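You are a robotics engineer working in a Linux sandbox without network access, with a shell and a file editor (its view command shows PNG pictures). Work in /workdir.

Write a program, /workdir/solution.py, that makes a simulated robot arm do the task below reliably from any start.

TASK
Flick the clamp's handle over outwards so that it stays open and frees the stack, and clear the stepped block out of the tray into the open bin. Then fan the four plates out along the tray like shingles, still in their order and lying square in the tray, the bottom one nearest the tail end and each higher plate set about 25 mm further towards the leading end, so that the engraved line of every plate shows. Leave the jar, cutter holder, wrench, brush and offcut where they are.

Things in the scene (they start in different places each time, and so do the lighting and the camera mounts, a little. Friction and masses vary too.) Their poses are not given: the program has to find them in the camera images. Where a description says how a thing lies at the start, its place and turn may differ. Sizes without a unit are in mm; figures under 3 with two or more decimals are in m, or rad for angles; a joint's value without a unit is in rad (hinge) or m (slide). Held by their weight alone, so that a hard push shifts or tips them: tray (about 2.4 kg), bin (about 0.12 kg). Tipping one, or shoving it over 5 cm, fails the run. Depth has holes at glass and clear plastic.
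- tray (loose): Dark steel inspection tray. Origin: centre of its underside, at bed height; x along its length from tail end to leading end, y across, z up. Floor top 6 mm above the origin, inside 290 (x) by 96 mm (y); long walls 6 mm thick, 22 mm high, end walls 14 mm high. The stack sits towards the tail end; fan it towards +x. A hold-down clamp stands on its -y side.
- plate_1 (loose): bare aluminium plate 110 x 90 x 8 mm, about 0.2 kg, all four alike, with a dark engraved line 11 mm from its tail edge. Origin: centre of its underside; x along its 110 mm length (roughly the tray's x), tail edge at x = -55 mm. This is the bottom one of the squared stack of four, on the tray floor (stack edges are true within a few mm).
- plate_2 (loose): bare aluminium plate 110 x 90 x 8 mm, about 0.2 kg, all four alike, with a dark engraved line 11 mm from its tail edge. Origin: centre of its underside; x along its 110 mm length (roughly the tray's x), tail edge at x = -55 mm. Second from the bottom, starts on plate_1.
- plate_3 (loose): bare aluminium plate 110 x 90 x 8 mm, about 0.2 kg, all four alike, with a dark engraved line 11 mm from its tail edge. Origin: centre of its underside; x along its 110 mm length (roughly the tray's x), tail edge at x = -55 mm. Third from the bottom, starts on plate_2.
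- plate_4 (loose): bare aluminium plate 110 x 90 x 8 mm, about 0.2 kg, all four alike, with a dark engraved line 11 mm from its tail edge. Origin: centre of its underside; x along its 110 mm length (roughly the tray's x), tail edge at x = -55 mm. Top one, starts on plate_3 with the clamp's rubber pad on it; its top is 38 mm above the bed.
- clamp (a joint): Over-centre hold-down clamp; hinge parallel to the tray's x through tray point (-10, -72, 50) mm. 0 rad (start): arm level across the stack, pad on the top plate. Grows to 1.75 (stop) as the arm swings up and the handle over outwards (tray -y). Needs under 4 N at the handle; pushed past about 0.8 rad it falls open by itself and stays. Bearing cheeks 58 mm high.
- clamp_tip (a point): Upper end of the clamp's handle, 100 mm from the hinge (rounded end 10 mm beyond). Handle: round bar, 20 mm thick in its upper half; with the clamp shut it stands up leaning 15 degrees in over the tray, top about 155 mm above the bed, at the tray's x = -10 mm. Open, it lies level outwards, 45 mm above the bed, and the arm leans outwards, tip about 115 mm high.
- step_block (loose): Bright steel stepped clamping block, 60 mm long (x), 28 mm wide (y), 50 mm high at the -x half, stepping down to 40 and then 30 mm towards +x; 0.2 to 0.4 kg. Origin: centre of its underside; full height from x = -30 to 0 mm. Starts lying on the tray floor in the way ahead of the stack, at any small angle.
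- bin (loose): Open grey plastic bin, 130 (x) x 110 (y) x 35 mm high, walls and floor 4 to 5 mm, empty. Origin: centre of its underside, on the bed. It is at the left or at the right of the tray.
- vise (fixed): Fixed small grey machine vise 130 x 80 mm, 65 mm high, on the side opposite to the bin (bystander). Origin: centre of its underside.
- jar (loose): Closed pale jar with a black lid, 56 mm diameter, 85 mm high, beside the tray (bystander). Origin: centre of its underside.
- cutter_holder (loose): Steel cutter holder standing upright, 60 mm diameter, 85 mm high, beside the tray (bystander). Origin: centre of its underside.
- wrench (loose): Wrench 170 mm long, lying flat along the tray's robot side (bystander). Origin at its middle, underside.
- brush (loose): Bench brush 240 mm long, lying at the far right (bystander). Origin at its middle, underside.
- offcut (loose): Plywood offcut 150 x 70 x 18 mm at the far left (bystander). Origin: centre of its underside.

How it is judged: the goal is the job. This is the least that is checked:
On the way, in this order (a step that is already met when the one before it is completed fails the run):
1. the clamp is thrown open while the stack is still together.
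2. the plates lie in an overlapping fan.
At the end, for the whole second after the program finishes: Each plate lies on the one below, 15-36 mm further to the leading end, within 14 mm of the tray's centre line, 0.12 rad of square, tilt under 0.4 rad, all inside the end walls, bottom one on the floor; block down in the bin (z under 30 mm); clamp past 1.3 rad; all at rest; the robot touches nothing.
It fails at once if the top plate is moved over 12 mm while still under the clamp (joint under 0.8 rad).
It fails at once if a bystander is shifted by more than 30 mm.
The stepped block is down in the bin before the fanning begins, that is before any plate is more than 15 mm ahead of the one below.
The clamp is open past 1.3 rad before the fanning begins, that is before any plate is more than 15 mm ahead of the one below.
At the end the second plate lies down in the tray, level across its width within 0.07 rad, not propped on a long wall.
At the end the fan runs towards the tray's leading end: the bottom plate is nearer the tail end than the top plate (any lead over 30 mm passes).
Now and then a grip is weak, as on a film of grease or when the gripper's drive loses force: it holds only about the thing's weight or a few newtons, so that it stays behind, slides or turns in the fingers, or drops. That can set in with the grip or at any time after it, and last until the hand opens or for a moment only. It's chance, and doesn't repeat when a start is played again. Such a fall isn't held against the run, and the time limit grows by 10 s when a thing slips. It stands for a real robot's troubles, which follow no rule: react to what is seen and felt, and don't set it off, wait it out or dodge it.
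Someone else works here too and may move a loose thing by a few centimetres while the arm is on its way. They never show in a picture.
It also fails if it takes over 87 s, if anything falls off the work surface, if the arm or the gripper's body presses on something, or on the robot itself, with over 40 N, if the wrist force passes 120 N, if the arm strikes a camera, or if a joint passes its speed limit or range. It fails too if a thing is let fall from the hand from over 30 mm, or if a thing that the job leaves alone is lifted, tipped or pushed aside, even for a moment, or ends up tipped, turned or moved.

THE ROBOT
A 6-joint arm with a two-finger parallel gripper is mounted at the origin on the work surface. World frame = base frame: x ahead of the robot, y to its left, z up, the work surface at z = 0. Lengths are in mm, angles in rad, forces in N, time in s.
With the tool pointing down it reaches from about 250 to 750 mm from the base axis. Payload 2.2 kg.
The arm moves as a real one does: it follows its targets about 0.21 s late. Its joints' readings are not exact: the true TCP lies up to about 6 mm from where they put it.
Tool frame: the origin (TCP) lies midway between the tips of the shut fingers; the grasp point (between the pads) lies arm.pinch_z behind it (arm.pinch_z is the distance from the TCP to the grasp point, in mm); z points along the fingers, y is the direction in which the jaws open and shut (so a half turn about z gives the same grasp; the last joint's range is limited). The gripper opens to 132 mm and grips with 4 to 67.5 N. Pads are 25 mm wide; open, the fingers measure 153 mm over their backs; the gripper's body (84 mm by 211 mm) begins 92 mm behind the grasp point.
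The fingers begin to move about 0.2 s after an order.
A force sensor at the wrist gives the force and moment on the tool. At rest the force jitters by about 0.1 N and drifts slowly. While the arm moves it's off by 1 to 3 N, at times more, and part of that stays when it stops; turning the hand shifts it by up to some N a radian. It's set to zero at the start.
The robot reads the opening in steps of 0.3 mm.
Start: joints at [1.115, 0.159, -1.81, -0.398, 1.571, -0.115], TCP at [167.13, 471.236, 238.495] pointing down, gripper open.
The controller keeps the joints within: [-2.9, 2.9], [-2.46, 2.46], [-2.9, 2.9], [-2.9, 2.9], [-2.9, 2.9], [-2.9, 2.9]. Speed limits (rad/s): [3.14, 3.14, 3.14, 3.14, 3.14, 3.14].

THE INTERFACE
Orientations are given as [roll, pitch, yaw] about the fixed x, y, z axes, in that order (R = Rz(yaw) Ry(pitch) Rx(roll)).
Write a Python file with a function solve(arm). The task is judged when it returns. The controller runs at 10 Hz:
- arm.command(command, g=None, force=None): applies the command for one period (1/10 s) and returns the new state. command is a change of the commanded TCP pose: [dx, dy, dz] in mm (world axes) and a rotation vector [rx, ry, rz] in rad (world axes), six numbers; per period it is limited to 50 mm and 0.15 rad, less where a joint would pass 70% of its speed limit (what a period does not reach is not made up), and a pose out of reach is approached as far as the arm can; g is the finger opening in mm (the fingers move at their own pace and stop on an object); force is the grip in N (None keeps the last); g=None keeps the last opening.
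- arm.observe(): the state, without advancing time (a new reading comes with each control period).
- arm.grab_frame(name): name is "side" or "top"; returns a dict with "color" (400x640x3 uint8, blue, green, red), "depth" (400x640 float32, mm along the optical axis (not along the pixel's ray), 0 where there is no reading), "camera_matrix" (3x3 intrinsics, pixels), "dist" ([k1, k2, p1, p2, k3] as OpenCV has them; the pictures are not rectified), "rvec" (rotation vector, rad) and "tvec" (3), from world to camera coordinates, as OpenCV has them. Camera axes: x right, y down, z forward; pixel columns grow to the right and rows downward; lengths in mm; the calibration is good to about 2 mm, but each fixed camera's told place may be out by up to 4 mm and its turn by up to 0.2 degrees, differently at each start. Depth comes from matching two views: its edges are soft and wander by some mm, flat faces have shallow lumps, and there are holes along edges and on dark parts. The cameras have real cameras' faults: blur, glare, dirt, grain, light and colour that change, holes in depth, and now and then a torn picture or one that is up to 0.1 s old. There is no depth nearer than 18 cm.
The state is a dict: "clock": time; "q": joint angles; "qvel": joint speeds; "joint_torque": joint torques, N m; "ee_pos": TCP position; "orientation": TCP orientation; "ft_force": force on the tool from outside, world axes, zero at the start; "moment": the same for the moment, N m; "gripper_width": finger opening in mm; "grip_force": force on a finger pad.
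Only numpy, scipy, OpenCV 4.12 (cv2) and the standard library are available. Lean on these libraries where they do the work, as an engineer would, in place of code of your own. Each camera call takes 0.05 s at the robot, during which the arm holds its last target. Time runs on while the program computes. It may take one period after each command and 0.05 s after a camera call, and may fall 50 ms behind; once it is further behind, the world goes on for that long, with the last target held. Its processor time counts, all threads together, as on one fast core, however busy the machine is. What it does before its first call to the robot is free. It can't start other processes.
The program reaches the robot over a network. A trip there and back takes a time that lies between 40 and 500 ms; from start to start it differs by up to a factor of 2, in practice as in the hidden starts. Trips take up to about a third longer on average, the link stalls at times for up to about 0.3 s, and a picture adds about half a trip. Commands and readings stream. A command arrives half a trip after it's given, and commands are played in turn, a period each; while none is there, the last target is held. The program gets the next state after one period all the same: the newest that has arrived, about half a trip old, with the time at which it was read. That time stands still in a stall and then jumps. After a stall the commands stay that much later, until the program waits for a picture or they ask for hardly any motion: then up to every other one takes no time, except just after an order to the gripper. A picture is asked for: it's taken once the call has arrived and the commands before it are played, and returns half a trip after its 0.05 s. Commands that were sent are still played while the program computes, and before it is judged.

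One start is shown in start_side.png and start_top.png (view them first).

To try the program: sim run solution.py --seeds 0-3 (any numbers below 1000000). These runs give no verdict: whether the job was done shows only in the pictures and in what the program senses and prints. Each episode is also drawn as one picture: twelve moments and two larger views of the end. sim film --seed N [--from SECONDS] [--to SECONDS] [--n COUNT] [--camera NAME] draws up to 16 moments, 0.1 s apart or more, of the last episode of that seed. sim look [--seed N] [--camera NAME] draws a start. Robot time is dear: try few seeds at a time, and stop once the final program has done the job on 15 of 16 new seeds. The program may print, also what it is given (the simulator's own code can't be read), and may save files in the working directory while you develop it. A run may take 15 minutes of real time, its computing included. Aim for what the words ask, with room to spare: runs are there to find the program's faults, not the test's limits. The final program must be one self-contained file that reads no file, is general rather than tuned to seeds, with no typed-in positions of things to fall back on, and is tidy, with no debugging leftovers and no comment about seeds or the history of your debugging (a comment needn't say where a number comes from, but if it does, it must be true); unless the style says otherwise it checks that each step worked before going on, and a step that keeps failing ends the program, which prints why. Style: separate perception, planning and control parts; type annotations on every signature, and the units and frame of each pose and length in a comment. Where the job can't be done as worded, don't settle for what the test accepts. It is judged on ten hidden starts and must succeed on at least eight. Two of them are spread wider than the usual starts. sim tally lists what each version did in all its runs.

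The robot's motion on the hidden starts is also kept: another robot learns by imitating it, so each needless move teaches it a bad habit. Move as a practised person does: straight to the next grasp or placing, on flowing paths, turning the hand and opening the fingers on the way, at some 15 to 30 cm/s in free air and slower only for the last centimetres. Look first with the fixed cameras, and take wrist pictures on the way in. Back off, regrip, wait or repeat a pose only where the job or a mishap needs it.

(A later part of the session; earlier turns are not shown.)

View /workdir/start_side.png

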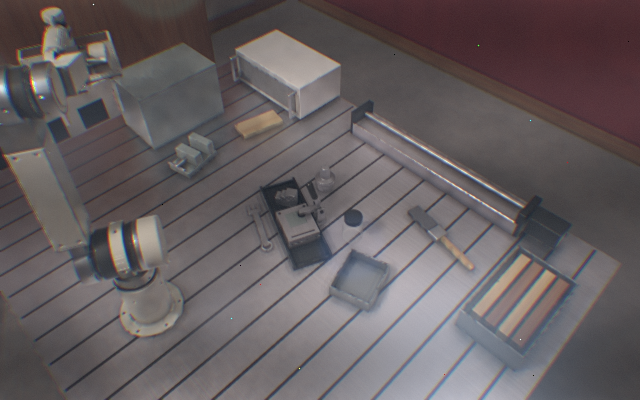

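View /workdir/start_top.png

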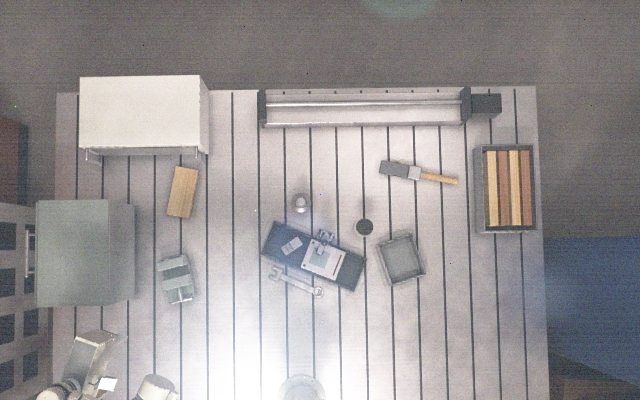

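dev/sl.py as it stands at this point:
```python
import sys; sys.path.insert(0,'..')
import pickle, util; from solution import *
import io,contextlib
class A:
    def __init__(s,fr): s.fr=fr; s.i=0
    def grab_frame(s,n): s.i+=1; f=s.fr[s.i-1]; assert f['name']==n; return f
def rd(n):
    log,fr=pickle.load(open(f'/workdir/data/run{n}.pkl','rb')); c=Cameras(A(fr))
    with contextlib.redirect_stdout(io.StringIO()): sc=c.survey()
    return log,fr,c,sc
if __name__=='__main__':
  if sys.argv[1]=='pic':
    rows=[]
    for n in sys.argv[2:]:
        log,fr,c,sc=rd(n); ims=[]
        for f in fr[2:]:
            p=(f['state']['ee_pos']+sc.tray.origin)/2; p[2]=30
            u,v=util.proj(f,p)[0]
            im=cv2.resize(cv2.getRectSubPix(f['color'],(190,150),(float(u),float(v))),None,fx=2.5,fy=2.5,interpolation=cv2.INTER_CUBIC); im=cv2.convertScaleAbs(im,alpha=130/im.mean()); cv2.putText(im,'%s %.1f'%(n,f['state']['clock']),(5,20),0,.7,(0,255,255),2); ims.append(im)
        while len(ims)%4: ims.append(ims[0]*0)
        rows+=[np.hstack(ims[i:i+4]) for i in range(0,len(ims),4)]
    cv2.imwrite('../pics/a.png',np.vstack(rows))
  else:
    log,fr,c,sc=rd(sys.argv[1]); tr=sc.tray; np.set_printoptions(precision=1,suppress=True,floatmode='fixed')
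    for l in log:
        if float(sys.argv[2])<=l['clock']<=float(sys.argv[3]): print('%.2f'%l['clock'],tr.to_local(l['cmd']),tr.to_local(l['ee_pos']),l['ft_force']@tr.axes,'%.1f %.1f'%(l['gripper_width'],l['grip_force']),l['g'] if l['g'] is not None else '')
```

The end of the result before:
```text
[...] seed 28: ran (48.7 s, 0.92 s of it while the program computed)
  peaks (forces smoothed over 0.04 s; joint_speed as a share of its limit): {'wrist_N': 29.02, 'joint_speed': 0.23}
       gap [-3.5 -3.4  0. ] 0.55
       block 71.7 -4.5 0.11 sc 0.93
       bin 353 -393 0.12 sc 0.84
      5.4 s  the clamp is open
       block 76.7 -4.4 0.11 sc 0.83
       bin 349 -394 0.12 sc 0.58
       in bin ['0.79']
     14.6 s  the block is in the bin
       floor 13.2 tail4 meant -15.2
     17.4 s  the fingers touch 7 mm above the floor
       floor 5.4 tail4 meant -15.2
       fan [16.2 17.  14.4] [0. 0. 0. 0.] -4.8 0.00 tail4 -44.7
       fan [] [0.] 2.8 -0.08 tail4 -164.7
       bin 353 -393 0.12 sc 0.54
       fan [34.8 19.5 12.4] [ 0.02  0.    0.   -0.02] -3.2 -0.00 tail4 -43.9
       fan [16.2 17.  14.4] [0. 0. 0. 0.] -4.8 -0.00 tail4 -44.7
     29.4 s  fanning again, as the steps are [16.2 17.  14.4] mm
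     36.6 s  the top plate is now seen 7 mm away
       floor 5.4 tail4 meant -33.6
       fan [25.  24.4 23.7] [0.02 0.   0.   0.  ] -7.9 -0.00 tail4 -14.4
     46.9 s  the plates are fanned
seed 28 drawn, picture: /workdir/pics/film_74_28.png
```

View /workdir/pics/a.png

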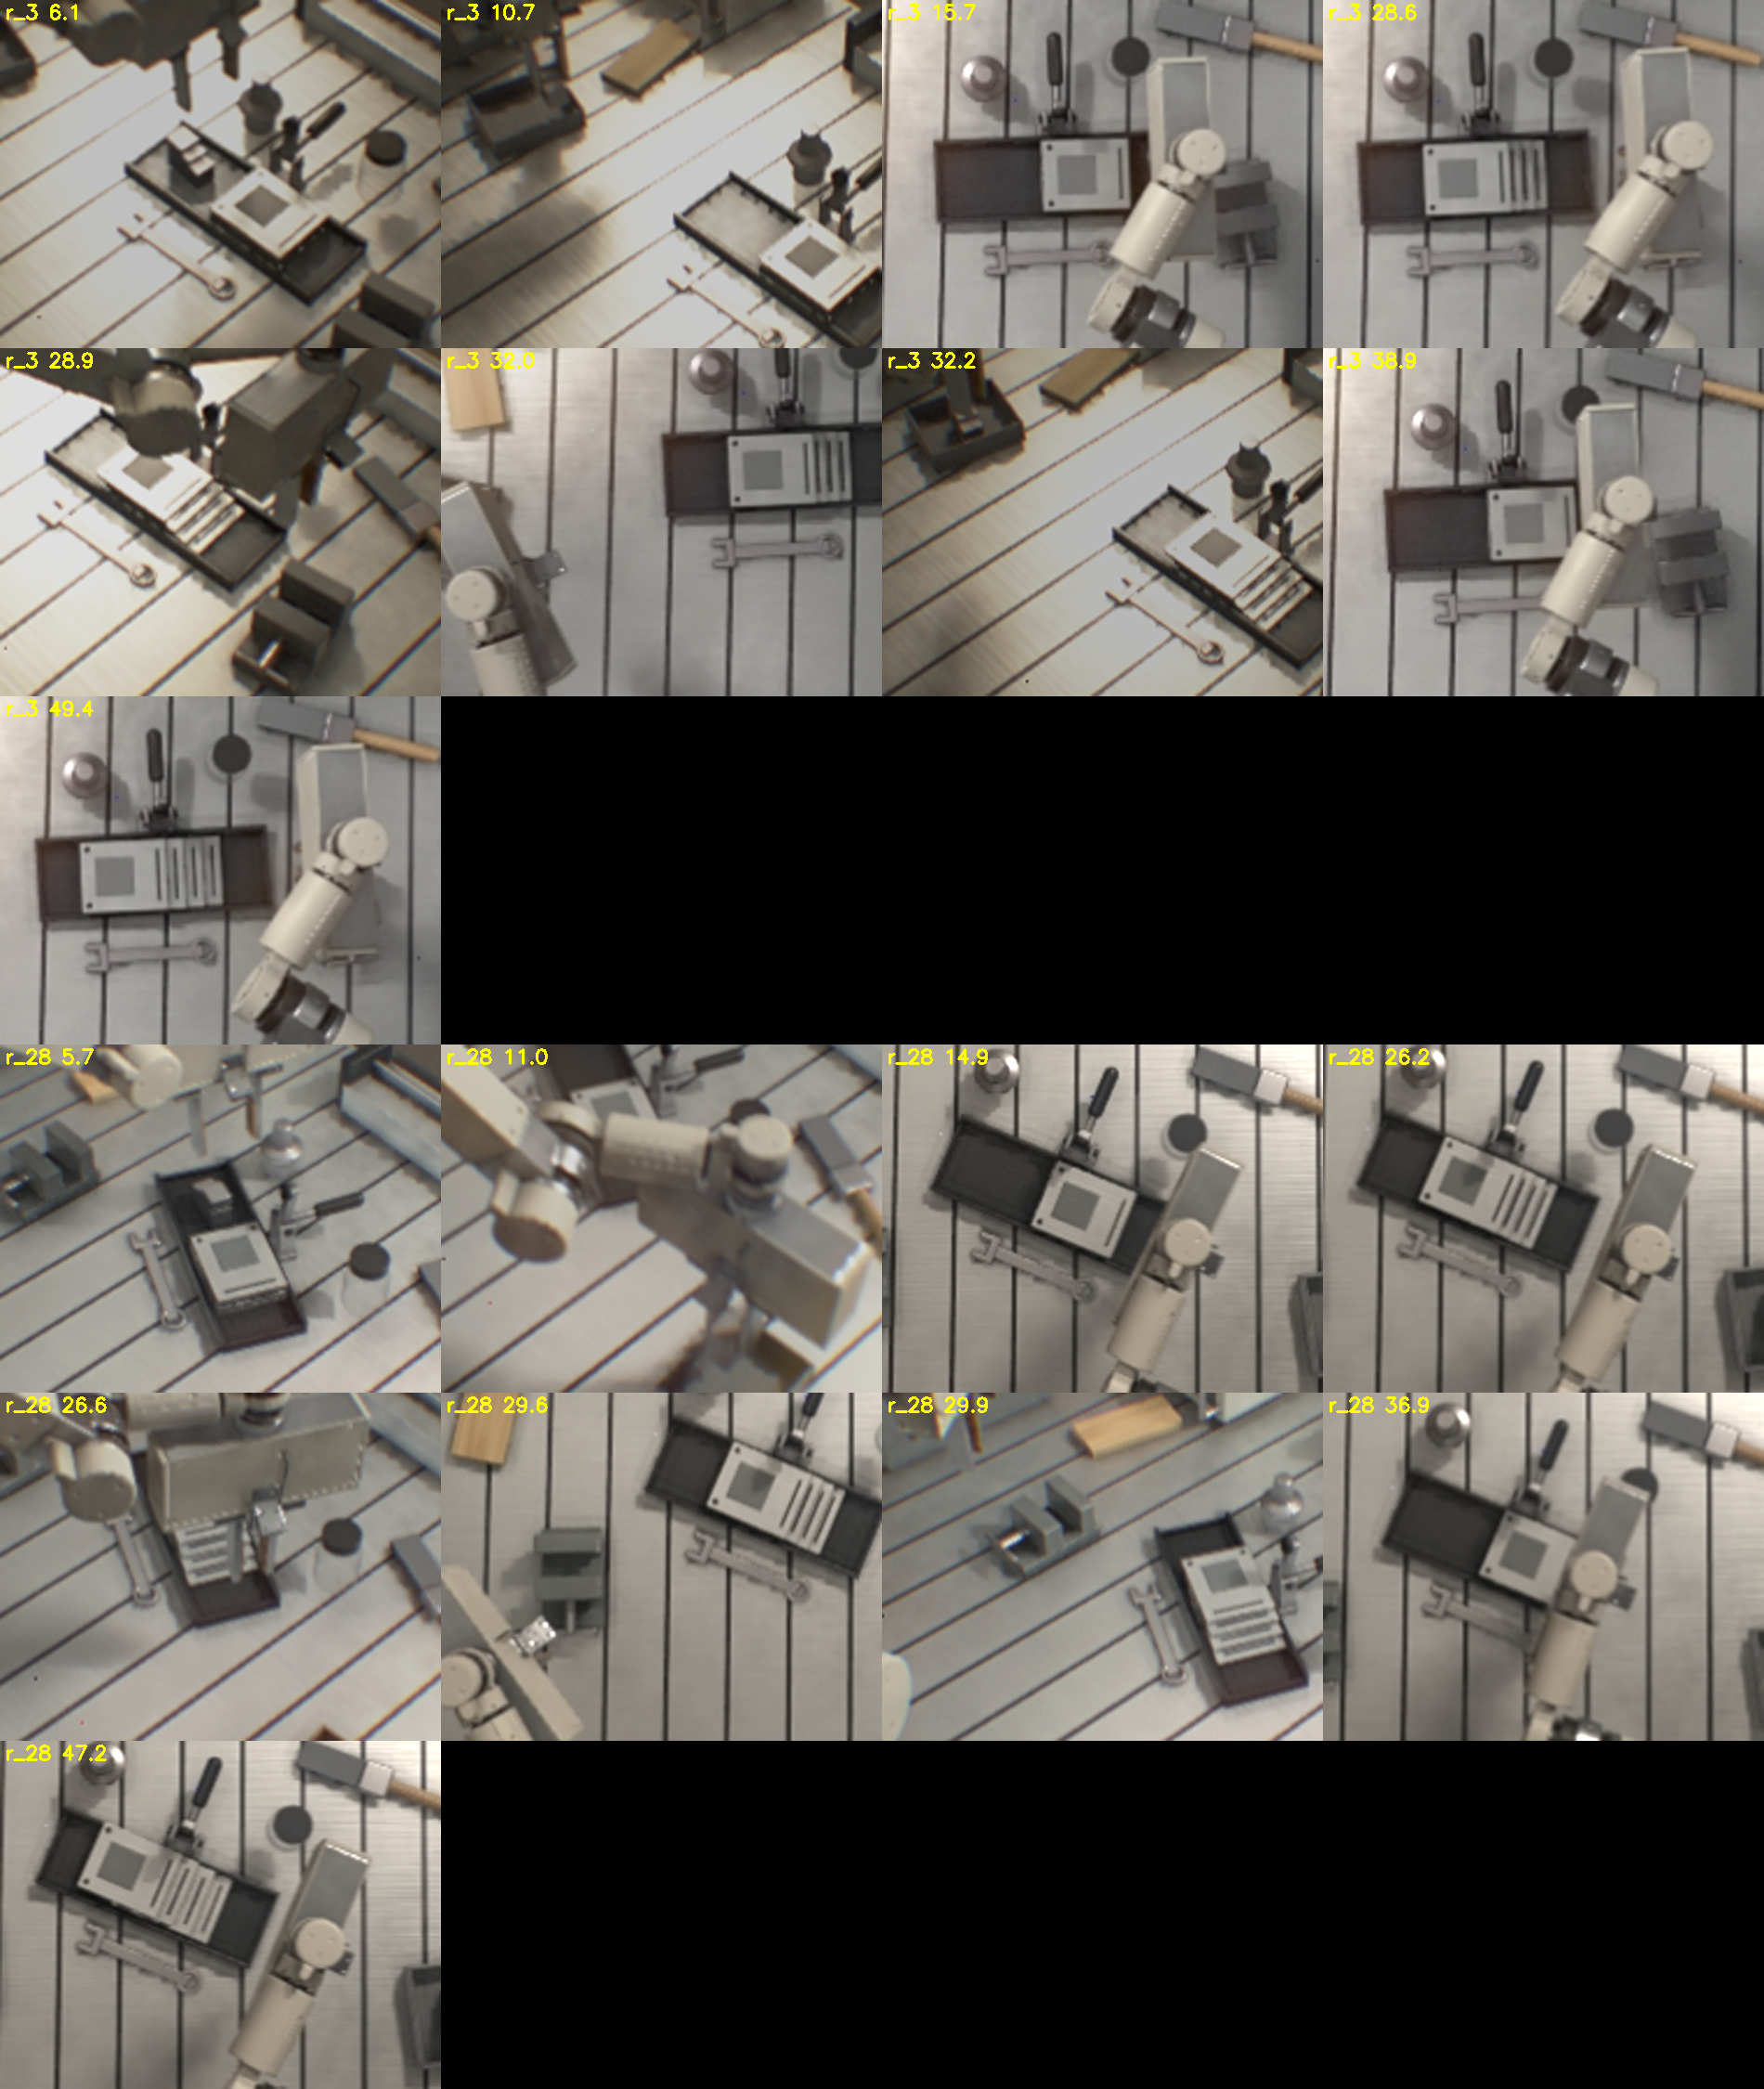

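```bash
cd /workdir/dev; python3 - <<'E'
from sl import *
for n,t in (('_2',10.1),('_9',13.8),('_3',1.8),('d_13',2.4),('d_8',19.7)):
    log,fr,c,sc=rd(n); l=min(log,key=lambda l:abs(l['clock']-t)); print(n,(l['ee_pos']-sc.bin.origin).round(),np.linalg.norm(l['ee_pos']-sc.bin.origin))
E
cd ..; sed -n '/^def find_tray/,$p' solution.py
```

```text
_2 [  69. -175.   91.] 208.63072655285936
_9 [  69. -163.   88.] 197.7078781066179
_3 [-198.   17.  216.] 293.88138164082136
d_13 [-174.    1.  206.] 269.37879457130623
d_8 [  6. 183.  91.] 203.98564219357561
def find_tray(view: View, near: Optional[Pose] = None) -> Optional[Pose]:
    """The tray's world pose, looked for near a given one or else all over the bed."""
    if near is None:
        near, _ = match([view], TRAY, WORK_AREA, (220, 280), np.arange(36) * math.pi / 18, 10.0)
    rough, _ = match([view], TRAY, near, (50, 50), turns_within(0.25, 0.05), 5.0)
    pose, share = fit_tray(view, rough)
    return pose if share > 0.5 else None


def tray_has_moved(view: View, old: Pose, new: Pose) -> bool:
    """Whether two world poses differ by more than this camera can be wrong."""
    slack = 3.0 + 7.0 * view.slant(old)  # mm
    return new.distance(old) > slack or abs(wrap(new.yaw - old.yaw)) > slack / TRAY_OUTER[0]


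def find_top_plate(view: View, tray: Pose) -> Optional[Pose]:
    """The world pose of the top plate's upper face."""
    points = level_grid(tray, (TRAY_INNER[0], 38.0), 2.0, STACK_Z)
    gray, height, _ = rectify(view, points, 2.0, ROBOT_Z)
    darkening = -np.gradient(cv2.GaussianBlur(np.median(gray, axis=1)[None], (7, 1), 1.0)[0])
    level = np.mean(np.abs(height - STACK_Z) < 12.0, axis=1)
    behind = np.convolve(level, np.ones(35) / 35)[:len(level)]  # plate level over the last 70 mm
    leading = np.argmax(darkening * behind ** 4)
    guess = tray.moved(x=tray.to_local(points[leading, 0])[0] - PLATE_HALF[0], z=STACK_Z)
    outline, normals = rectangle(PLATE_HALF, 6.0)
    used = normals[:, 0] >= 0  # the tail edge may lie over another plate
    pose, share = fit_outline(view, guess, outline[used], -normals[used], 10.0)
    return pose if share > 0.55 else None


def find_bin(view: View, near: Optional[Pose] = None) -> Optional[Pose]:
    """The bin's world pose, looked for near a former one or else all over the bed."""
    if near is None:
        near, _ = match([view], BIN, WORK_AREA, WORK_HALF, np.arange(16) * math.pi / 16, 6.0)
        pose, score = match([view], BIN, near, (16, 16), turns_within(0.16, 0.08), 3.0)
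    else:
        pose, score = match([view], BIN, near, (65, 65), turns_within(0.4, 0.1), 4.0,
                            ceiling=BIN_HEIGHT + 15.0)
    print("   bin", '%.0f %.0f %.2f sc %.2f' % (pose.x, pose.y, pose.yaw, score))
    return pose if score > 0.45 else None


def match_block(views: Sequence[View], rest: Rest, centre: Pose,
                reach: Sequence[float]) -> tuple[Block, float]:
    """The best fit of the block lying in one way within reach (mm) of centre, and its likeness."""
    ceiling = centre.z + BLOCK_LENGTH + 12.0
    rough, _ = match(views, rest.model, centre, reach, np.arange(24) * math.pi / 12, 4.0, ceiling)
    pose, score = match(views, rest.model, rough, (4, 4), turns_within(0.15, 0.05), 2.0, ceiling)
    return Block(rest, pose), score


def find_block_in_tray(view: View, tray: Pose, top_plate: Pose) -> Optional[Block]:
    """The block, if it stands upright on the tray floor ahead of the stack."""
    free_from = tray.to_local(top_plate.origin)[0] + PLATE_HALF[0]  # tray frame
    centre = tray.moved(x=(free_from + TRAY_INNER[0]) / 2, z=FLOOR_Z)
    block, score = match_block([view], UPRIGHT, centre, ((TRAY_INNER[0] - free_from) / 2 - 14, 36))
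    print("   block", "%.1f %.1f %.2f sc %.2f" % (*tray.to_local(block.pose.origin)[:2], wrap(block.pose.yaw - tray.yaw), score))
    return block if score > 0.65 else None


def lies_down(block: Block) -> bool:
    """Whether the block surely rests on its underside or on a side."""
    return block.rest.on_side or (block.rest is UPRIGHT and not block.fallen)


def block_shows_in_bin(view: View, bin_pose: Pose, fallen: bool) -> bool:
    """Whether the block lies down on the bin's floor."""
    fits = [match_block([view], rest, bin_pose.moved(z=BIN_WALL), (36, 28))
            for rest in (RESTS if fallen else (UPRIGHT,))]
    block, score = max(fits, key=lambda fit: fit[1])
    print("   in bin", ["%.2f" % f[1] for f in fits])
    return score > 0.55 and lies_down(block._replace(fallen=fallen))


def find_fallen_block(top: View, side: View, scene: Scene, near: Array) -> Optional[Block]:
    """The block wherever and however it lies within about 200 mm of a world point."""
    step = 4.0
    points = level_grid(Pose(near[0], near[1], 0.0), (200, 200), step, 30.0)
    _, now, hidden = rectify(top, points, step, ROBOT_Z)
    _, before, was_hidden = rectify(scene.first_view, points, step, ROBOT_Z)
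    before[scene.tray.covers(points, TRAY_OUTER, 10.0)] = FLOOR_Z
    before[scene.top_plate.covers(points, PLATE_HALF, 4.0)] = STACK_Z
    clamp = scene.tray.moved(HINGE[0], HINGE[1] - 50.0).covers(points, (30.0, 75.0))
    growth = cv2.GaussianBlur(np.where(hidden | was_hidden | clamp, 0, now - before), (0, 0), 2.5)
    spot = points[np.unravel_index(growth.argmax(), growth.shape)]
    ground = 0.0
    for pose, half, level in ((scene.bin, BIN_HALF, BIN_WALL), (scene.tray, TRAY_OUTER, FLOOR_Z),
                              (scene.top_plate, PLATE_HALF, STACK_Z)):
        if pose.covers(spot, half):
            ground = level
    fits = []
    for rest in RESTS:  # by depth alone: the steel mirrors whatever it now faces
        by_depth = replace(rest, model=replace(rest.model, depth_share=1.0))
        block, score = match_block([top, side], by_depth, Pose(*spot[:2], 0.0, ground), (24, 24))
        fits.append((Block(rest, block.pose, fallen=True), score))
    print("   fallen %.0f at" % growth.max(), spot.round(), ground, ["%.2f" % f[1] for f in fits])
    block, score = max(fits, key=lambda fit: fit[1])
    return block if score > 0.45 else None


def clamp_is_open(view: View, tray: Pose) -> bool:
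    """Whether the black handle shows where it lies at the stop, above the brighter bed."""
    angle = CLAMP_TRAVEL - HANDLE_LEAN  # from upright towards tray -y
    along = np.arange(60.0, 101.0, 4.0)[:, None] * (0.0, -math.sin(angle), math.cos(angle))
    across = np.arange(-27.0, 28.0, 3.0)[:, None] * (1.0, 0.0, 0.0)
    points = tray.to_world(HINGE + along[:, None] + across[None])
    gray, height = view.sample(points)
    handle, beside = np.abs(across[:, 0]) < 7.0, np.abs(across[:, 0]) > 17.0
    elsewhere = np.abs(height - points[..., 2])[:, handle] > 25.0  # holes in depth do not count
    return bool(elsewhere.mean() < 0.6
                and np.median(gray[:, handle]) < 0.9 * np.median(gray[:, beside]))


def find_lines(view: View, tray: Pose, top_plate: Pose) -> list[tuple[float, float]]:
    """The engraved lines that show, tail end first, as x (mm) and turn (rad) in the tray frame."""
    step, flank, half_span = 0.5, 10, 14.0
    level = (FLOOR_Z + PLATE_THICKNESS + STACK_Z) / 2
    points = level_grid(tray, (TRAY_INNER[0], 2 * half_span), step, level)
    x = tray.to_local(points[:, 0])[:, 0]
    gray = view.sample(points)[0]
    ridges = []  # darkness against both flanks, in the right and the left half of the tray
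    for half in np.array_split(gray, 2, axis=1):
        profile = half.mean(axis=1)
        ridges.append(np.minimum(np.roll(profile, flank), np.roll(profile, -flank)) - profile)
    strength = sum(cv2.dilate(ridge, np.ones((7, 1))).ravel() + ridge for ridge in ridges)
    last = tray.to_local(top_plate.origin)[0] - PLATE_HALF[0] + LINE_INSET
    strength[x > last + 8.0] = 0.0
    faintest = 0.2 * strength.max()
    peaks = []
    while len(peaks) < PLATE_COUNT and strength.max() > faintest:
        peaks.append(int(strength.argmax()))
        strength[np.abs(x - x[peaks[-1]]) < 14.0] = 0.0
    eye = tray.to_local(view.eye)
    lines = []
    for index, peak in enumerate(sorted(peaks)):
        window = np.flatnonzero(np.abs(x - x[peak]) <= 4.0)
        right, left = (x[window[ridge[window].argmax()]] for ridge in ridges)
        z = STACK_Z - (len(peaks) - 1 - index) * PLATE_THICKNESS
        seen_at = (right + left) / 2
        lines.append((seen_at + (eye[0] - seen_at) * (z - level) / (eye[2] - level),
                      math.atan2(right - left, 2 * half_span)))
    return lines


class Cameras:
    """The two fixed cameras, brought into agreement with each other."""

    def __init__(self, arm: Any) -> None:
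        self.arm = arm
        self.shifts = {"top": np.zeros(3), "side": np.zeros(3)}  # world, mm

    def look(self, name: str) -> View:
        return View(self.arm.grab_frame(name), self.shifts[name])

    def survey(self) -> Scene:
        """Find everything, with the arm still out of the way."""
        for _ in range(4):
            top, side = self.look("top"), self.look("side")
            tray = find_tray(top)
            tray = self._reconcile(top, side, tray) if tray else find_tray(side)
            if tray is None:
                continue
            top_plate = find_top_plate(top, tray) or find_top_plate(side, tray)
            block = top_plate and (find_block_in_tray(top, tray, top_plate)
                                   or find_block_in_tray(side, tray, top_plate))
            bin_pose = find_bin(side) or find_bin(top)
            if block and bin_pose:
                return Scene(tray, top_plate, bin_pose, block, top)
        raise StepFailed("the tray, the stack, the block or the bin cannot be found")

    def _reconcile(self, top: View, side: View, tray: Pose) -> Pose:
        """Share out the cameras' disagreement about the tray; returns its agreed world pose."""
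        rough, _ = match([side], TRAY, tray, (18, 18), np.zeros(1), 3.0)
        from_side, share = fit_tray(side, rough, may_turn=False)
        gap = from_side.origin - tray.origin  # world, mm
        print("   gap", np.round(gap @ tray.axes, 1), round(share, 2))
        if share < 0.35 or np.linalg.norm(gap) > 20.0:
            return tray
        for name, view, shift in (("top", top, 0.4 * gap), ("side", side, -0.6 * gap)):
            self.shifts[name] = self.shifts[name] + shift
            view.eye = view.eye + shift
        return replace(tray, x=tray.x + 0.4 * gap[0], y=tray.y + 0.4 * gap[1])


# ============================================================================
# Planning
# ============================================================================

FAST = 260.0  # mm/s in free air
FLICK = 150.0  # mm/s against the clamp's handle
CAREFUL = 40.0  # mm/s where the fingers or the block could strike something
PUSH = 34.0  # mm/s against the plates
CLIMB = 18.0  # mm/s up to the next plate; faster, the hand sways and drags the plates sideways
FEEL = 6.0  # mm/s while feeling for the tray floor
ACCELERATION = 650.0  # mm/s^2
TURN_RADIUS = 210.0  # mm of path that a radian of turning the hand counts for
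PERIOD = 0.1  # s between commands

FINGER_HALF_WIDTH = 12.5  # tool frame, along x
FINGER_THICKNESS = 10.5  # tool frame, along y
FLICK_Z = 134.0  # world: fingertips' level as they meet the handle
HOVER_Z = 135.0  # world: fingertips' level from which the side camera sees past them
PUSH_OPENING = 26.0  # mm between the fingers, so that the plates are pushed at two points
PUSH_CLEARANCE = 2.1  # mm between the fingertips and the surface they pass over
SQUARING = 11.0  # mm the whole stack is pushed on, to bring all tail edges to the fingers
FAN_STEP = 24.5  # mm from plate to plate; from 27.5 on, the upper three would tip
TOPPLE = 0.68  # rad of lean that tips the block from any edge onto its side
FAN_STEPS_OK = (19.0, 31.0)  # mm


@dataclass(frozen=True)
class Leg:
    """A straight piece of the TCP's path."""

    to: Array  # world, mm
    yaw: float  # world, rad, of the tool's x axis
    speed: float = FAST  # mm/s
    blend: float = 0.0  # mm before its end at which the leg starts curving into the next
    opening: Optional[float] = None  # mm, ordered as the leg begins
    lean: tuple[float, float] = (0.0, 0.0)  # rad about world x and y, from pointing down

    @property
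    def target(self) -> Array:
        """x, y, z (world, mm), then lean and yaw in mm of path."""
        return np.r_[self.to, TURN_RADIUS * np.r_[self.lean, self.yaw]]


def time_path(start: Array, legs: Sequence[Leg]) -> list[tuple[Array, Leg]]:
    """One target (as Leg.target) and its leg per period, along the legs with rounded corners."""
    nodes = [start] + [leg.target for leg in legs]
    lengths = np.linalg.norm(np.diff(nodes, axis=0), axis=1)
    points, owners = [start], [0]
    for i, leg in enumerate(legs):
        corner = nodes[i + 1]
        cut = min(leg.blend, *lengths[i:i + 2] / 2) if i + 1 < len(legs) else 0.0
        entry = corner + (nodes[i] - corner) * cut / max(lengths[i], 1e-9)
        count = math.ceil(np.linalg.norm(entry - points[-1]) - 1e-6)
        points += list(np.linspace(points[-1], entry, 2 * count + 1)[1:])
        owners += [i] * 2 * count
        if cut > 1e-6:
            leave = corner + (nodes[i + 2] - corner) * cut / lengths[i + 1]
            for u in np.linspace(0, 1, 2 * math.ceil(cut) + 1)[1:]:
                points.append((1 - u) ** 2 * entry + 2 * u * (1 - u) * corner + u * u * leave)
                owners.append(i + int(u > 0.5))
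    if len(points) < 3:
        return [(nodes[-1], legs[-1])]
    path = np.array(points)
    chords = np.diff(path, axis=0)
    steps = np.maximum(np.linalg.norm(chords, axis=1), 1e-9)
    bend = np.linalg.norm(np.diff(chords / steps[:, None], axis=0), axis=1) / steps[1:]
    limit = np.array([legs[i].speed for i in owners]) ** 2
    limit[1:-1] = np.minimum(limit[1:-1], ACCELERATION / np.maximum(bend, 1e-9))
    limit[[0, -1]] = 0.0
    gain = 2 * ACCELERATION * np.r_[0.0, np.cumsum(steps)]
    speed = np.sqrt(np.maximum(0.0, np.minimum(
        np.minimum.accumulate(limit - gain) + gain,
        np.minimum.accumulate((limit + gain)[::-1])[::-1] - gain)))
    times = np.r_[0.0, np.cumsum(2 * steps / np.maximum(speed[1:] + speed[:-1], 1e-6))]
    ticks = np.linspace(0, times[-1], math.ceil(times[-1] / PERIOD) + 1)[1:]
    targets = np.column_stack([np.interp(ticks, times, column) for column in path.T])
    return [(t, legs[owners[i]]) for t, i in zip(targets, np.searchsorted(times, ticks))]


def wrist_yaw(at: Array, yaw: float, current: float, period: float = math.pi) -> float:
    """Of yaw plus whole periods (world, rad), the nearest to current that the last joint can
    reach with the TCP at the world point."""
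    centred = math.atan2(at[1], at[0]) - 0.13  # the yaw with the last joint in mid range
    options = [yaw + k * period for k in range(-12, 13)]
    return min((o for o in options if abs(o - centred) < 2.65), key=lambda o: abs(o - current))


def above(point: Array, z: float) -> Array:
    """The world point brought to level z, mm."""
    return np.array([point[0], point[1], z])


def plan_flick(tray: Pose, yaw: float) -> list[Leg]:
    """Sweep the shut fingers outwards through the handle, then veer off round the clamp's arm."""
    x, y, _ = HINGE
    yaw = wrist_yaw(tray.to_world(HINGE), tray.yaw, yaw)
< truncated lines 286-518 >
...    samples = time_path(self.target, legs)
        for target, leg in samples + samples[-1:] * linger:
            self.step(target, leg.opening)
            if stop is not None and stop(self.state):
                return False
        return True

    def pressed_up(self, force: float = TOUCH_FORCE) -> Callable[[State], bool]:
        """A test for the hand meeting something below it with a force (N), from now on."""
        start = self.arm.observe()["ft_force"][2]
        return lambda state: state["ft_force"][2] - start > force

    def jammed(self) -> Callable[[State], bool]:
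        """A test for the hand meeting something unyielding, from now on."""
        start = self.arm.observe()["ft_force"]
        return lambda state: np.linalg.norm(state["ft_force"] - start) > JAM_FORCE

    def ease_off(self, lift: float, opening: Optional[float] = None) -> None:
        """Put the target lift (mm) above where the TCP was last read, which relieves a contact."""
        change = self.state["ee_pos"] + (0.0, 0.0, lift) - self.target[:3]
        change *= min(1.0, 35.0 / max(np.linalg.norm(change), 1e-9))
        self.step(self.target + np.r_[change, 0.0, 0.0, 0.0], opening)

    def wait(self, done: Callable[[State], bool], opening: Optional[float] = None) -> None:
        """Stay until done, for 1.5 s at most, after ordering an opening (mm) if one is given."""
        self.step(self.target, opening)
        for _ in range(15):
            if done(self.state):
                break
            self.step(self.target)

    def release(self, more: float) -> None:
        """Open the fingers by some mm more, and stay until they have begun to."""
        width = self.state["gripper_width"]
        self.wait(lambda state: state["gripper_width"] > width + 3.0, opening=width + more)


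class Job:
    """The steps of the task, each checked before the next."""

    def __init__(self, arm: Any) -> None:
        self.robot = Robot(arm)
        self.cameras = Cameras(arm)
        self.scene = self.cameras.survey()

    def report(self, message: str) -> None:
        print(f"{self.robot.state['clock']:5.1f} s  {message}")

    def rise(self, z: float) -> list[Leg]:
        """The leg straight up to level z (world, mm) that starts a path; none if already there."""
        here = self.robot.position
        if here[2] > z - 5.0:
            return []
        return [Leg(above(here, z), self.robot.yaw, blend=40)]

    def line_up(self, goal: Leg) -> list[Leg]:
        """The leg to above the end of goal that starts a descent; none if already there."""
        here = self.robot.position
        way = np.linalg.norm((goal.to - here)[:2])
        if way < 3.0 and abs(goal.yaw - self.robot.yaw) < 0.1:
            return []
        return [replace(goal, to=above(goal.to, here[2] - (20.0 if way < 50.0 else 0.0)), blend=25)]

    def track_tray(self, view: View) -> bool:
        """Follow the tray, and the things in it, if it has been moved; False if it is not seen."""
        scene = self.scene
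        tray = find_tray(view, scene.tray)
        if tray is not None and tray_has_moved(view, scene.tray, tray):
            self.report(f"the tray is now seen {tray.distance(scene.tray):.0f} mm away")
            plate = scene.tray.to_local(scene.top_plate.origin)
            scene.top_plate = tray.moved(*plate, turn=scene.top_plate.yaw - scene.tray.yaw)
            scene.tray = tray
        return tray is not None

    def step_aside(self, spot: Array) -> tuple[View, View]:
        """Swing the arm to the left of a world point (mm), where it hides it from neither camera,
        and follow tray and bin in new pictures; returns the top and the side one."""
        bearing = min(math.atan2(spot[1], spot[0]) + 0.7, 1.4)
        to = np.array([420.0 * math.cos(bearing), 420.0 * math.sin(bearing), 175.0])
        yaw = wrist_yaw(to, bearing + math.pi / 2, self.robot.yaw)
        self.robot.follow([*self.rise(170.0), Leg(to, yaw)], linger=1)
        top, side = self.cameras.look("top"), self.cameras.look("side")
        if not self.track_tray(top):
            self.track_tray(side)
        self.scene.bin = find_bin(side, self.scene.bin) or self.scene.bin
        return top, side

    # ------------------------------------------------------------------ clamp

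    def open_clamp(self) -> View:
        """Flick the handle over and go on to above the block; returns the last picture."""
        robot, scene = self.robot, self.scene
        for _ in range(ATTEMPTS):
            legs = self.rise(175.0) + plan_flick(scene.tray, robot.yaw)
            grasp = plan_grasp(scene, legs[-1].yaw)
            legs.append(Leg(above(grasp.at, HOVER_Z), grasp.yaw, opening=grasp.opening))
            if robot.follow(legs, robot.jammed()):
                view = self.cameras.look("side")
                self.track_tray(view)
                if clamp_is_open(view, scene.tray):
                    return view
            else:
                robot.ease_off(10.0)
            view, _ = self.step_aside(scene.tray.origin)
            if clamp_is_open(view, scene.tray):
                return view
            self.report("the clamp is still shut")
        raise StepFailed("the clamp does not stay open")

    # ------------------------------------------------------------------ block

    def track_block(self, view: View, slipped: bool) -> bool:
        """Follow the block in the tray; False if it is not seen there, or has tumbled in a slip."""
        scene = self.scene
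        block = find_block_in_tray(view, scene.tray, scene.top_plate)
        if block is None:
            return False
        known = scene.block.pose
        if block.pose.distance(known) > 11.0 or abs(wrap(block.pose.yaw - known.yaw, math.pi)) > 0.35:
            self.report(f"the block is now seen {block.pose.distance(known):.0f} mm away")
            scene.block = block
            return not slipped
        return True

    def search_block(self, near: Array) -> None:
        """Find the block, with the arm out of the way, near a world point (mm)."""
        scene = self.scene
        for _ in range(ATTEMPTS):
            top, side = self.step_aside(near)
            block = find_fallen_block(top, side, scene, near)
            if block is not None:
                scene.block = block
                self.report(f"the block is found {block.rest.name}")
                return
            near = (near + scene.block.pose.origin) / 2
        raise StepFailed("the block cannot be found")

    def pick_block(self, grasp: Grasp) -> bool:
        """Go down and shut the fingers on the block; False if it is not between them."""
        robot = self.robot
        goal = Leg(grasp.at, grasp.yaw, opening=grasp.opening)
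        pressed = robot.pressed_up()
        if not robot.follow(self.line_up(goal) + plan_descent(goal, grasp.top + 4.0), pressed):
            robot.ease_off(10.0)
            self.report("a finger met something on the way down")
            return False

        def shut(state: State) -> bool:
            return state["gripper_width"] < grasp.width + 2.0

        robot.wait(lambda state: shut(state) or pressed(state), opening=0.0)
        if not shut(robot.state):  # a finger may be standing on a wall
            robot.ease_off(1.0)
            robot.wait(shut)
        width = robot.state["gripper_width"]
        if abs(width - grasp.width) > 12.0:
            self.report(f"the fingers shut to {width:.0f} mm, which is not the block's width")
            robot.release(max(grasp.opening - width, 12.0))
            return False
        return True

    def place_block(self, grasp: Grasp) -> bool:
        """Carry the held block over and set it down in the bin; False if it slips on the way."""
        robot, scene = self.robot, self.scene
        grasp = grasp._replace(at=robot.position, hang=robot.position[2] - scene.block.pose.z)

        def slipped(state: State) -> bool:
            return state["gripper_width"] < SLIPPED_WIDTH

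        if not robot.follow(plan_carry(scene, grasp), slipped):
            return False
        scene.bin = find_bin(self.cameras.look("side"), scene.bin) or scene.bin
        goal = plan_release(scene, grasp, robot.yaw)
        legs = [replace(goal, to=above(goal.to, robot.position[2] - 8.0), blend=12),
                *plan_descent(goal, goal.to[2] + 18.0)]
        pressed = robot.pressed_up(2 * TOUCH_FORCE)  # the load changes as the hand leans
        if not robot.follow(legs, lambda state: slipped(state) or pressed(state)):
            if slipped(robot.state):
                return False
            robot.ease_off(0.0)
        if lies_down(scene.block):
            robot.release(16.0 if grasp.width == BLOCK_WIDTH else 10.0)
        else:
            robot.release(26.0)
            back = Rotation.from_rotvec([*goal.lean, 0.0]).apply([0.0, 0.0, 55.0])
            robot.follow([replace(goal, to=robot.position + back, speed=2 * CAREFUL)])
        return True

    def clear_block(self, view: View) -> None:
        """Bring the block into the bin and go on to above the stack's tail end."""
        robot, scene = self.robot, self.scene
        if not self.track_block(view, slipped=False):
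            self.search_block(scene.block.pose.origin)
        for _ in range(ATTEMPTS + 1):
            grasp = plan_grasp(scene, robot.yaw)
            if self.pick_block(grasp) and self.place_block(grasp):
                fallen = scene.block.fallen
                if (block_shows_in_bin(self.go_behind_stack(), scene.bin, fallen)
                        or block_shows_in_bin(self.cameras.look("side"), scene.bin, fallen)):
                    return
                lost_at = scene.bin.origin
            else:
                lost_at = robot.state["ee_pos"]
                self.report("the block is not in the hand")
                if self.block_stayed_in_tray(grasp, lost_at):
                    continue
            self.search_block(lost_at)
            if scene.bin.covers(scene.block.pose.origin, BIN_HALF, -15.0) and lies_down(scene.block):
                self.go_behind_stack()
                return
        raise StepFailed("the block cannot be brought into the bin")

    def block_stayed_in_tray(self, grasp: Grasp, lost_at: Array) -> bool:
        """If the block was lost (world point, mm) at the grasp, look from above it once more."""
        if np.linalg.norm((lost_at - grasp.at)[:2]) > 25.0 or self.scene.block.fallen:
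            return False
        self.robot.follow([*self.rise(80.0),
                           Leg(above(grasp.at, HOVER_Z), grasp.yaw, opening=grasp.opening)])
        view = self.cameras.look("side")
        self.track_tray(view)
        return self.track_block(view, slipped=True)

    # ----------------------------------------------------------------- plates

    def go_behind_stack(self) -> View:
        """Go to above the stack's tail end and follow tray and stack in a picture from overhead."""
        robot, scene = self.robot, self.scene
        spot = behind_stack(scene)
        yaw = wrist_yaw(spot, scene.tray.yaw, robot.yaw)
        level = max(clear_level(scene, robot.position, spot) + 25.0, 90.0)
        robot.follow([*self.rise(level), Leg(above(spot, level), yaw, opening=PUSH_OPENING)])
        view = self.cameras.look("top")
        if not self.track_tray(view):
            view, _ = self.step_aside(scene.tray.origin)
        plate = find_top_plate(view, scene.tray)
        if plate is not None and plate.distance(scene.top_plate) > 3.0:
            self.report(f"the top plate is now seen {plate.distance(scene.top_plate):.0f} mm away")
            scene.top_plate = plate
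        return view

    def feel_floor(self) -> Array:
        """Lower the fingers behind the stack; returns the TCP's reading on the floor (world, mm)."""
        robot, tray = self.robot, self.scene.tray
        spot = behind_stack(self.scene)
        yaw = wrist_yaw(spot, tray.yaw, robot.yaw)
        goal = Leg(above(spot, FLOOR_Z + 5.0), yaw, opening=PUSH_OPENING)
        legs = self.line_up(goal) + plan_descent(goal, STACK_Z + 4.0)
        pressed = robot.pressed_up()
        for attempt in range(ATTEMPTS):
            if robot.follow([*legs, Leg(above(spot, FLOOR_Z - 12.0), yaw, FEEL)], pressed, linger=4):
                break
            touch = above(spot, robot.state["ee_pos"][2])
            robot.ease_off(4.0)
            robot.wait(lambda state: state["ee_pos"][2] > touch[2] + 0.4)
            excess = touch[2] - FLOOR_Z
            print("   floor %.1f tail4 meant %.1f" % (touch[2], tail_edge(self.scene) + SQUARING + 3 * FAN_STEP))
            if excess < (6.5 if attempt else 4.5):
                return touch
            self.report(f"the fingers touch {excess:.0f} mm above the floor")
            if touch[2] > END_WALL_Z + 4.0:  # on an upper plate
                spot = spot - 8.0 * tray.axes[:, 0]
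            else:  # on the end wall or, if going on does not help, on the bottom plate
                spot = spot + (8.0 if attempt < 2 else -24.0) * tray.axes[:, 0]
            legs = [Leg(above(spot, robot.position[2]), yaw, PUSH),
                    Leg(above(spot, FLOOR_Z + 5.0), yaw, CLIMB)]
        raise StepFailed("the tray floor cannot be felt behind the stack")

    def fan_plates(self) -> None:
        """Fan the stack from above its tail end; a faulty fan is gathered up and made again."""
        robot, scene = self.robot, self.scene
        while True:
            touch = self.feel_floor()
            jammed = robot.jammed()
            if not all(robot.follow(legs, jammed) for legs in plan_strokes(scene, touch, robot.yaw)):
                robot.ease_off(2.0)
            robot.follow(plan_withdrawal(scene, robot.position, robot.yaw), linger=1)
            view = self.cameras.look("top")
            self.track_tray(view)
            if not (fan_fault(view, scene.tray) and fan_fault(self.cameras.look("side"), scene.tray)):
                return
            top, side = self.step_aside(scene.tray.origin)
            fault = fan_fault(side, scene.tray) and fan_fault(top, scene.tray)
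            if not fault:
                return
            top_plate = find_top_plate(top, scene.tray) or find_top_plate(side, scene.tray)
            if top_plate is None or robot.state["clock"] > LAST_REFAN:
                raise StepFailed(f"the fan is faulty: {fault}")
            self.report(f"fanning again, as {fault}")
            if not robot.follow(plan_gathering(scene, top_plate, touch[2], robot.yaw), robot.jammed()):
                robot.ease_off(5.0)
            self.go_behind_stack()


def solve(arm: Any) -> None:
    cv2.setNumThreads(1)
    try:
        job = Job(arm)
        view = job.open_clamp()
        job.report("the clamp is open")
        job.clear_block(view)
        job.report("the block is in the bin")
        job.fan_plates()
        job.report("the plates are fanned")
    except StepFailed as failure:
        print(f"Stopped: {failure}")
```

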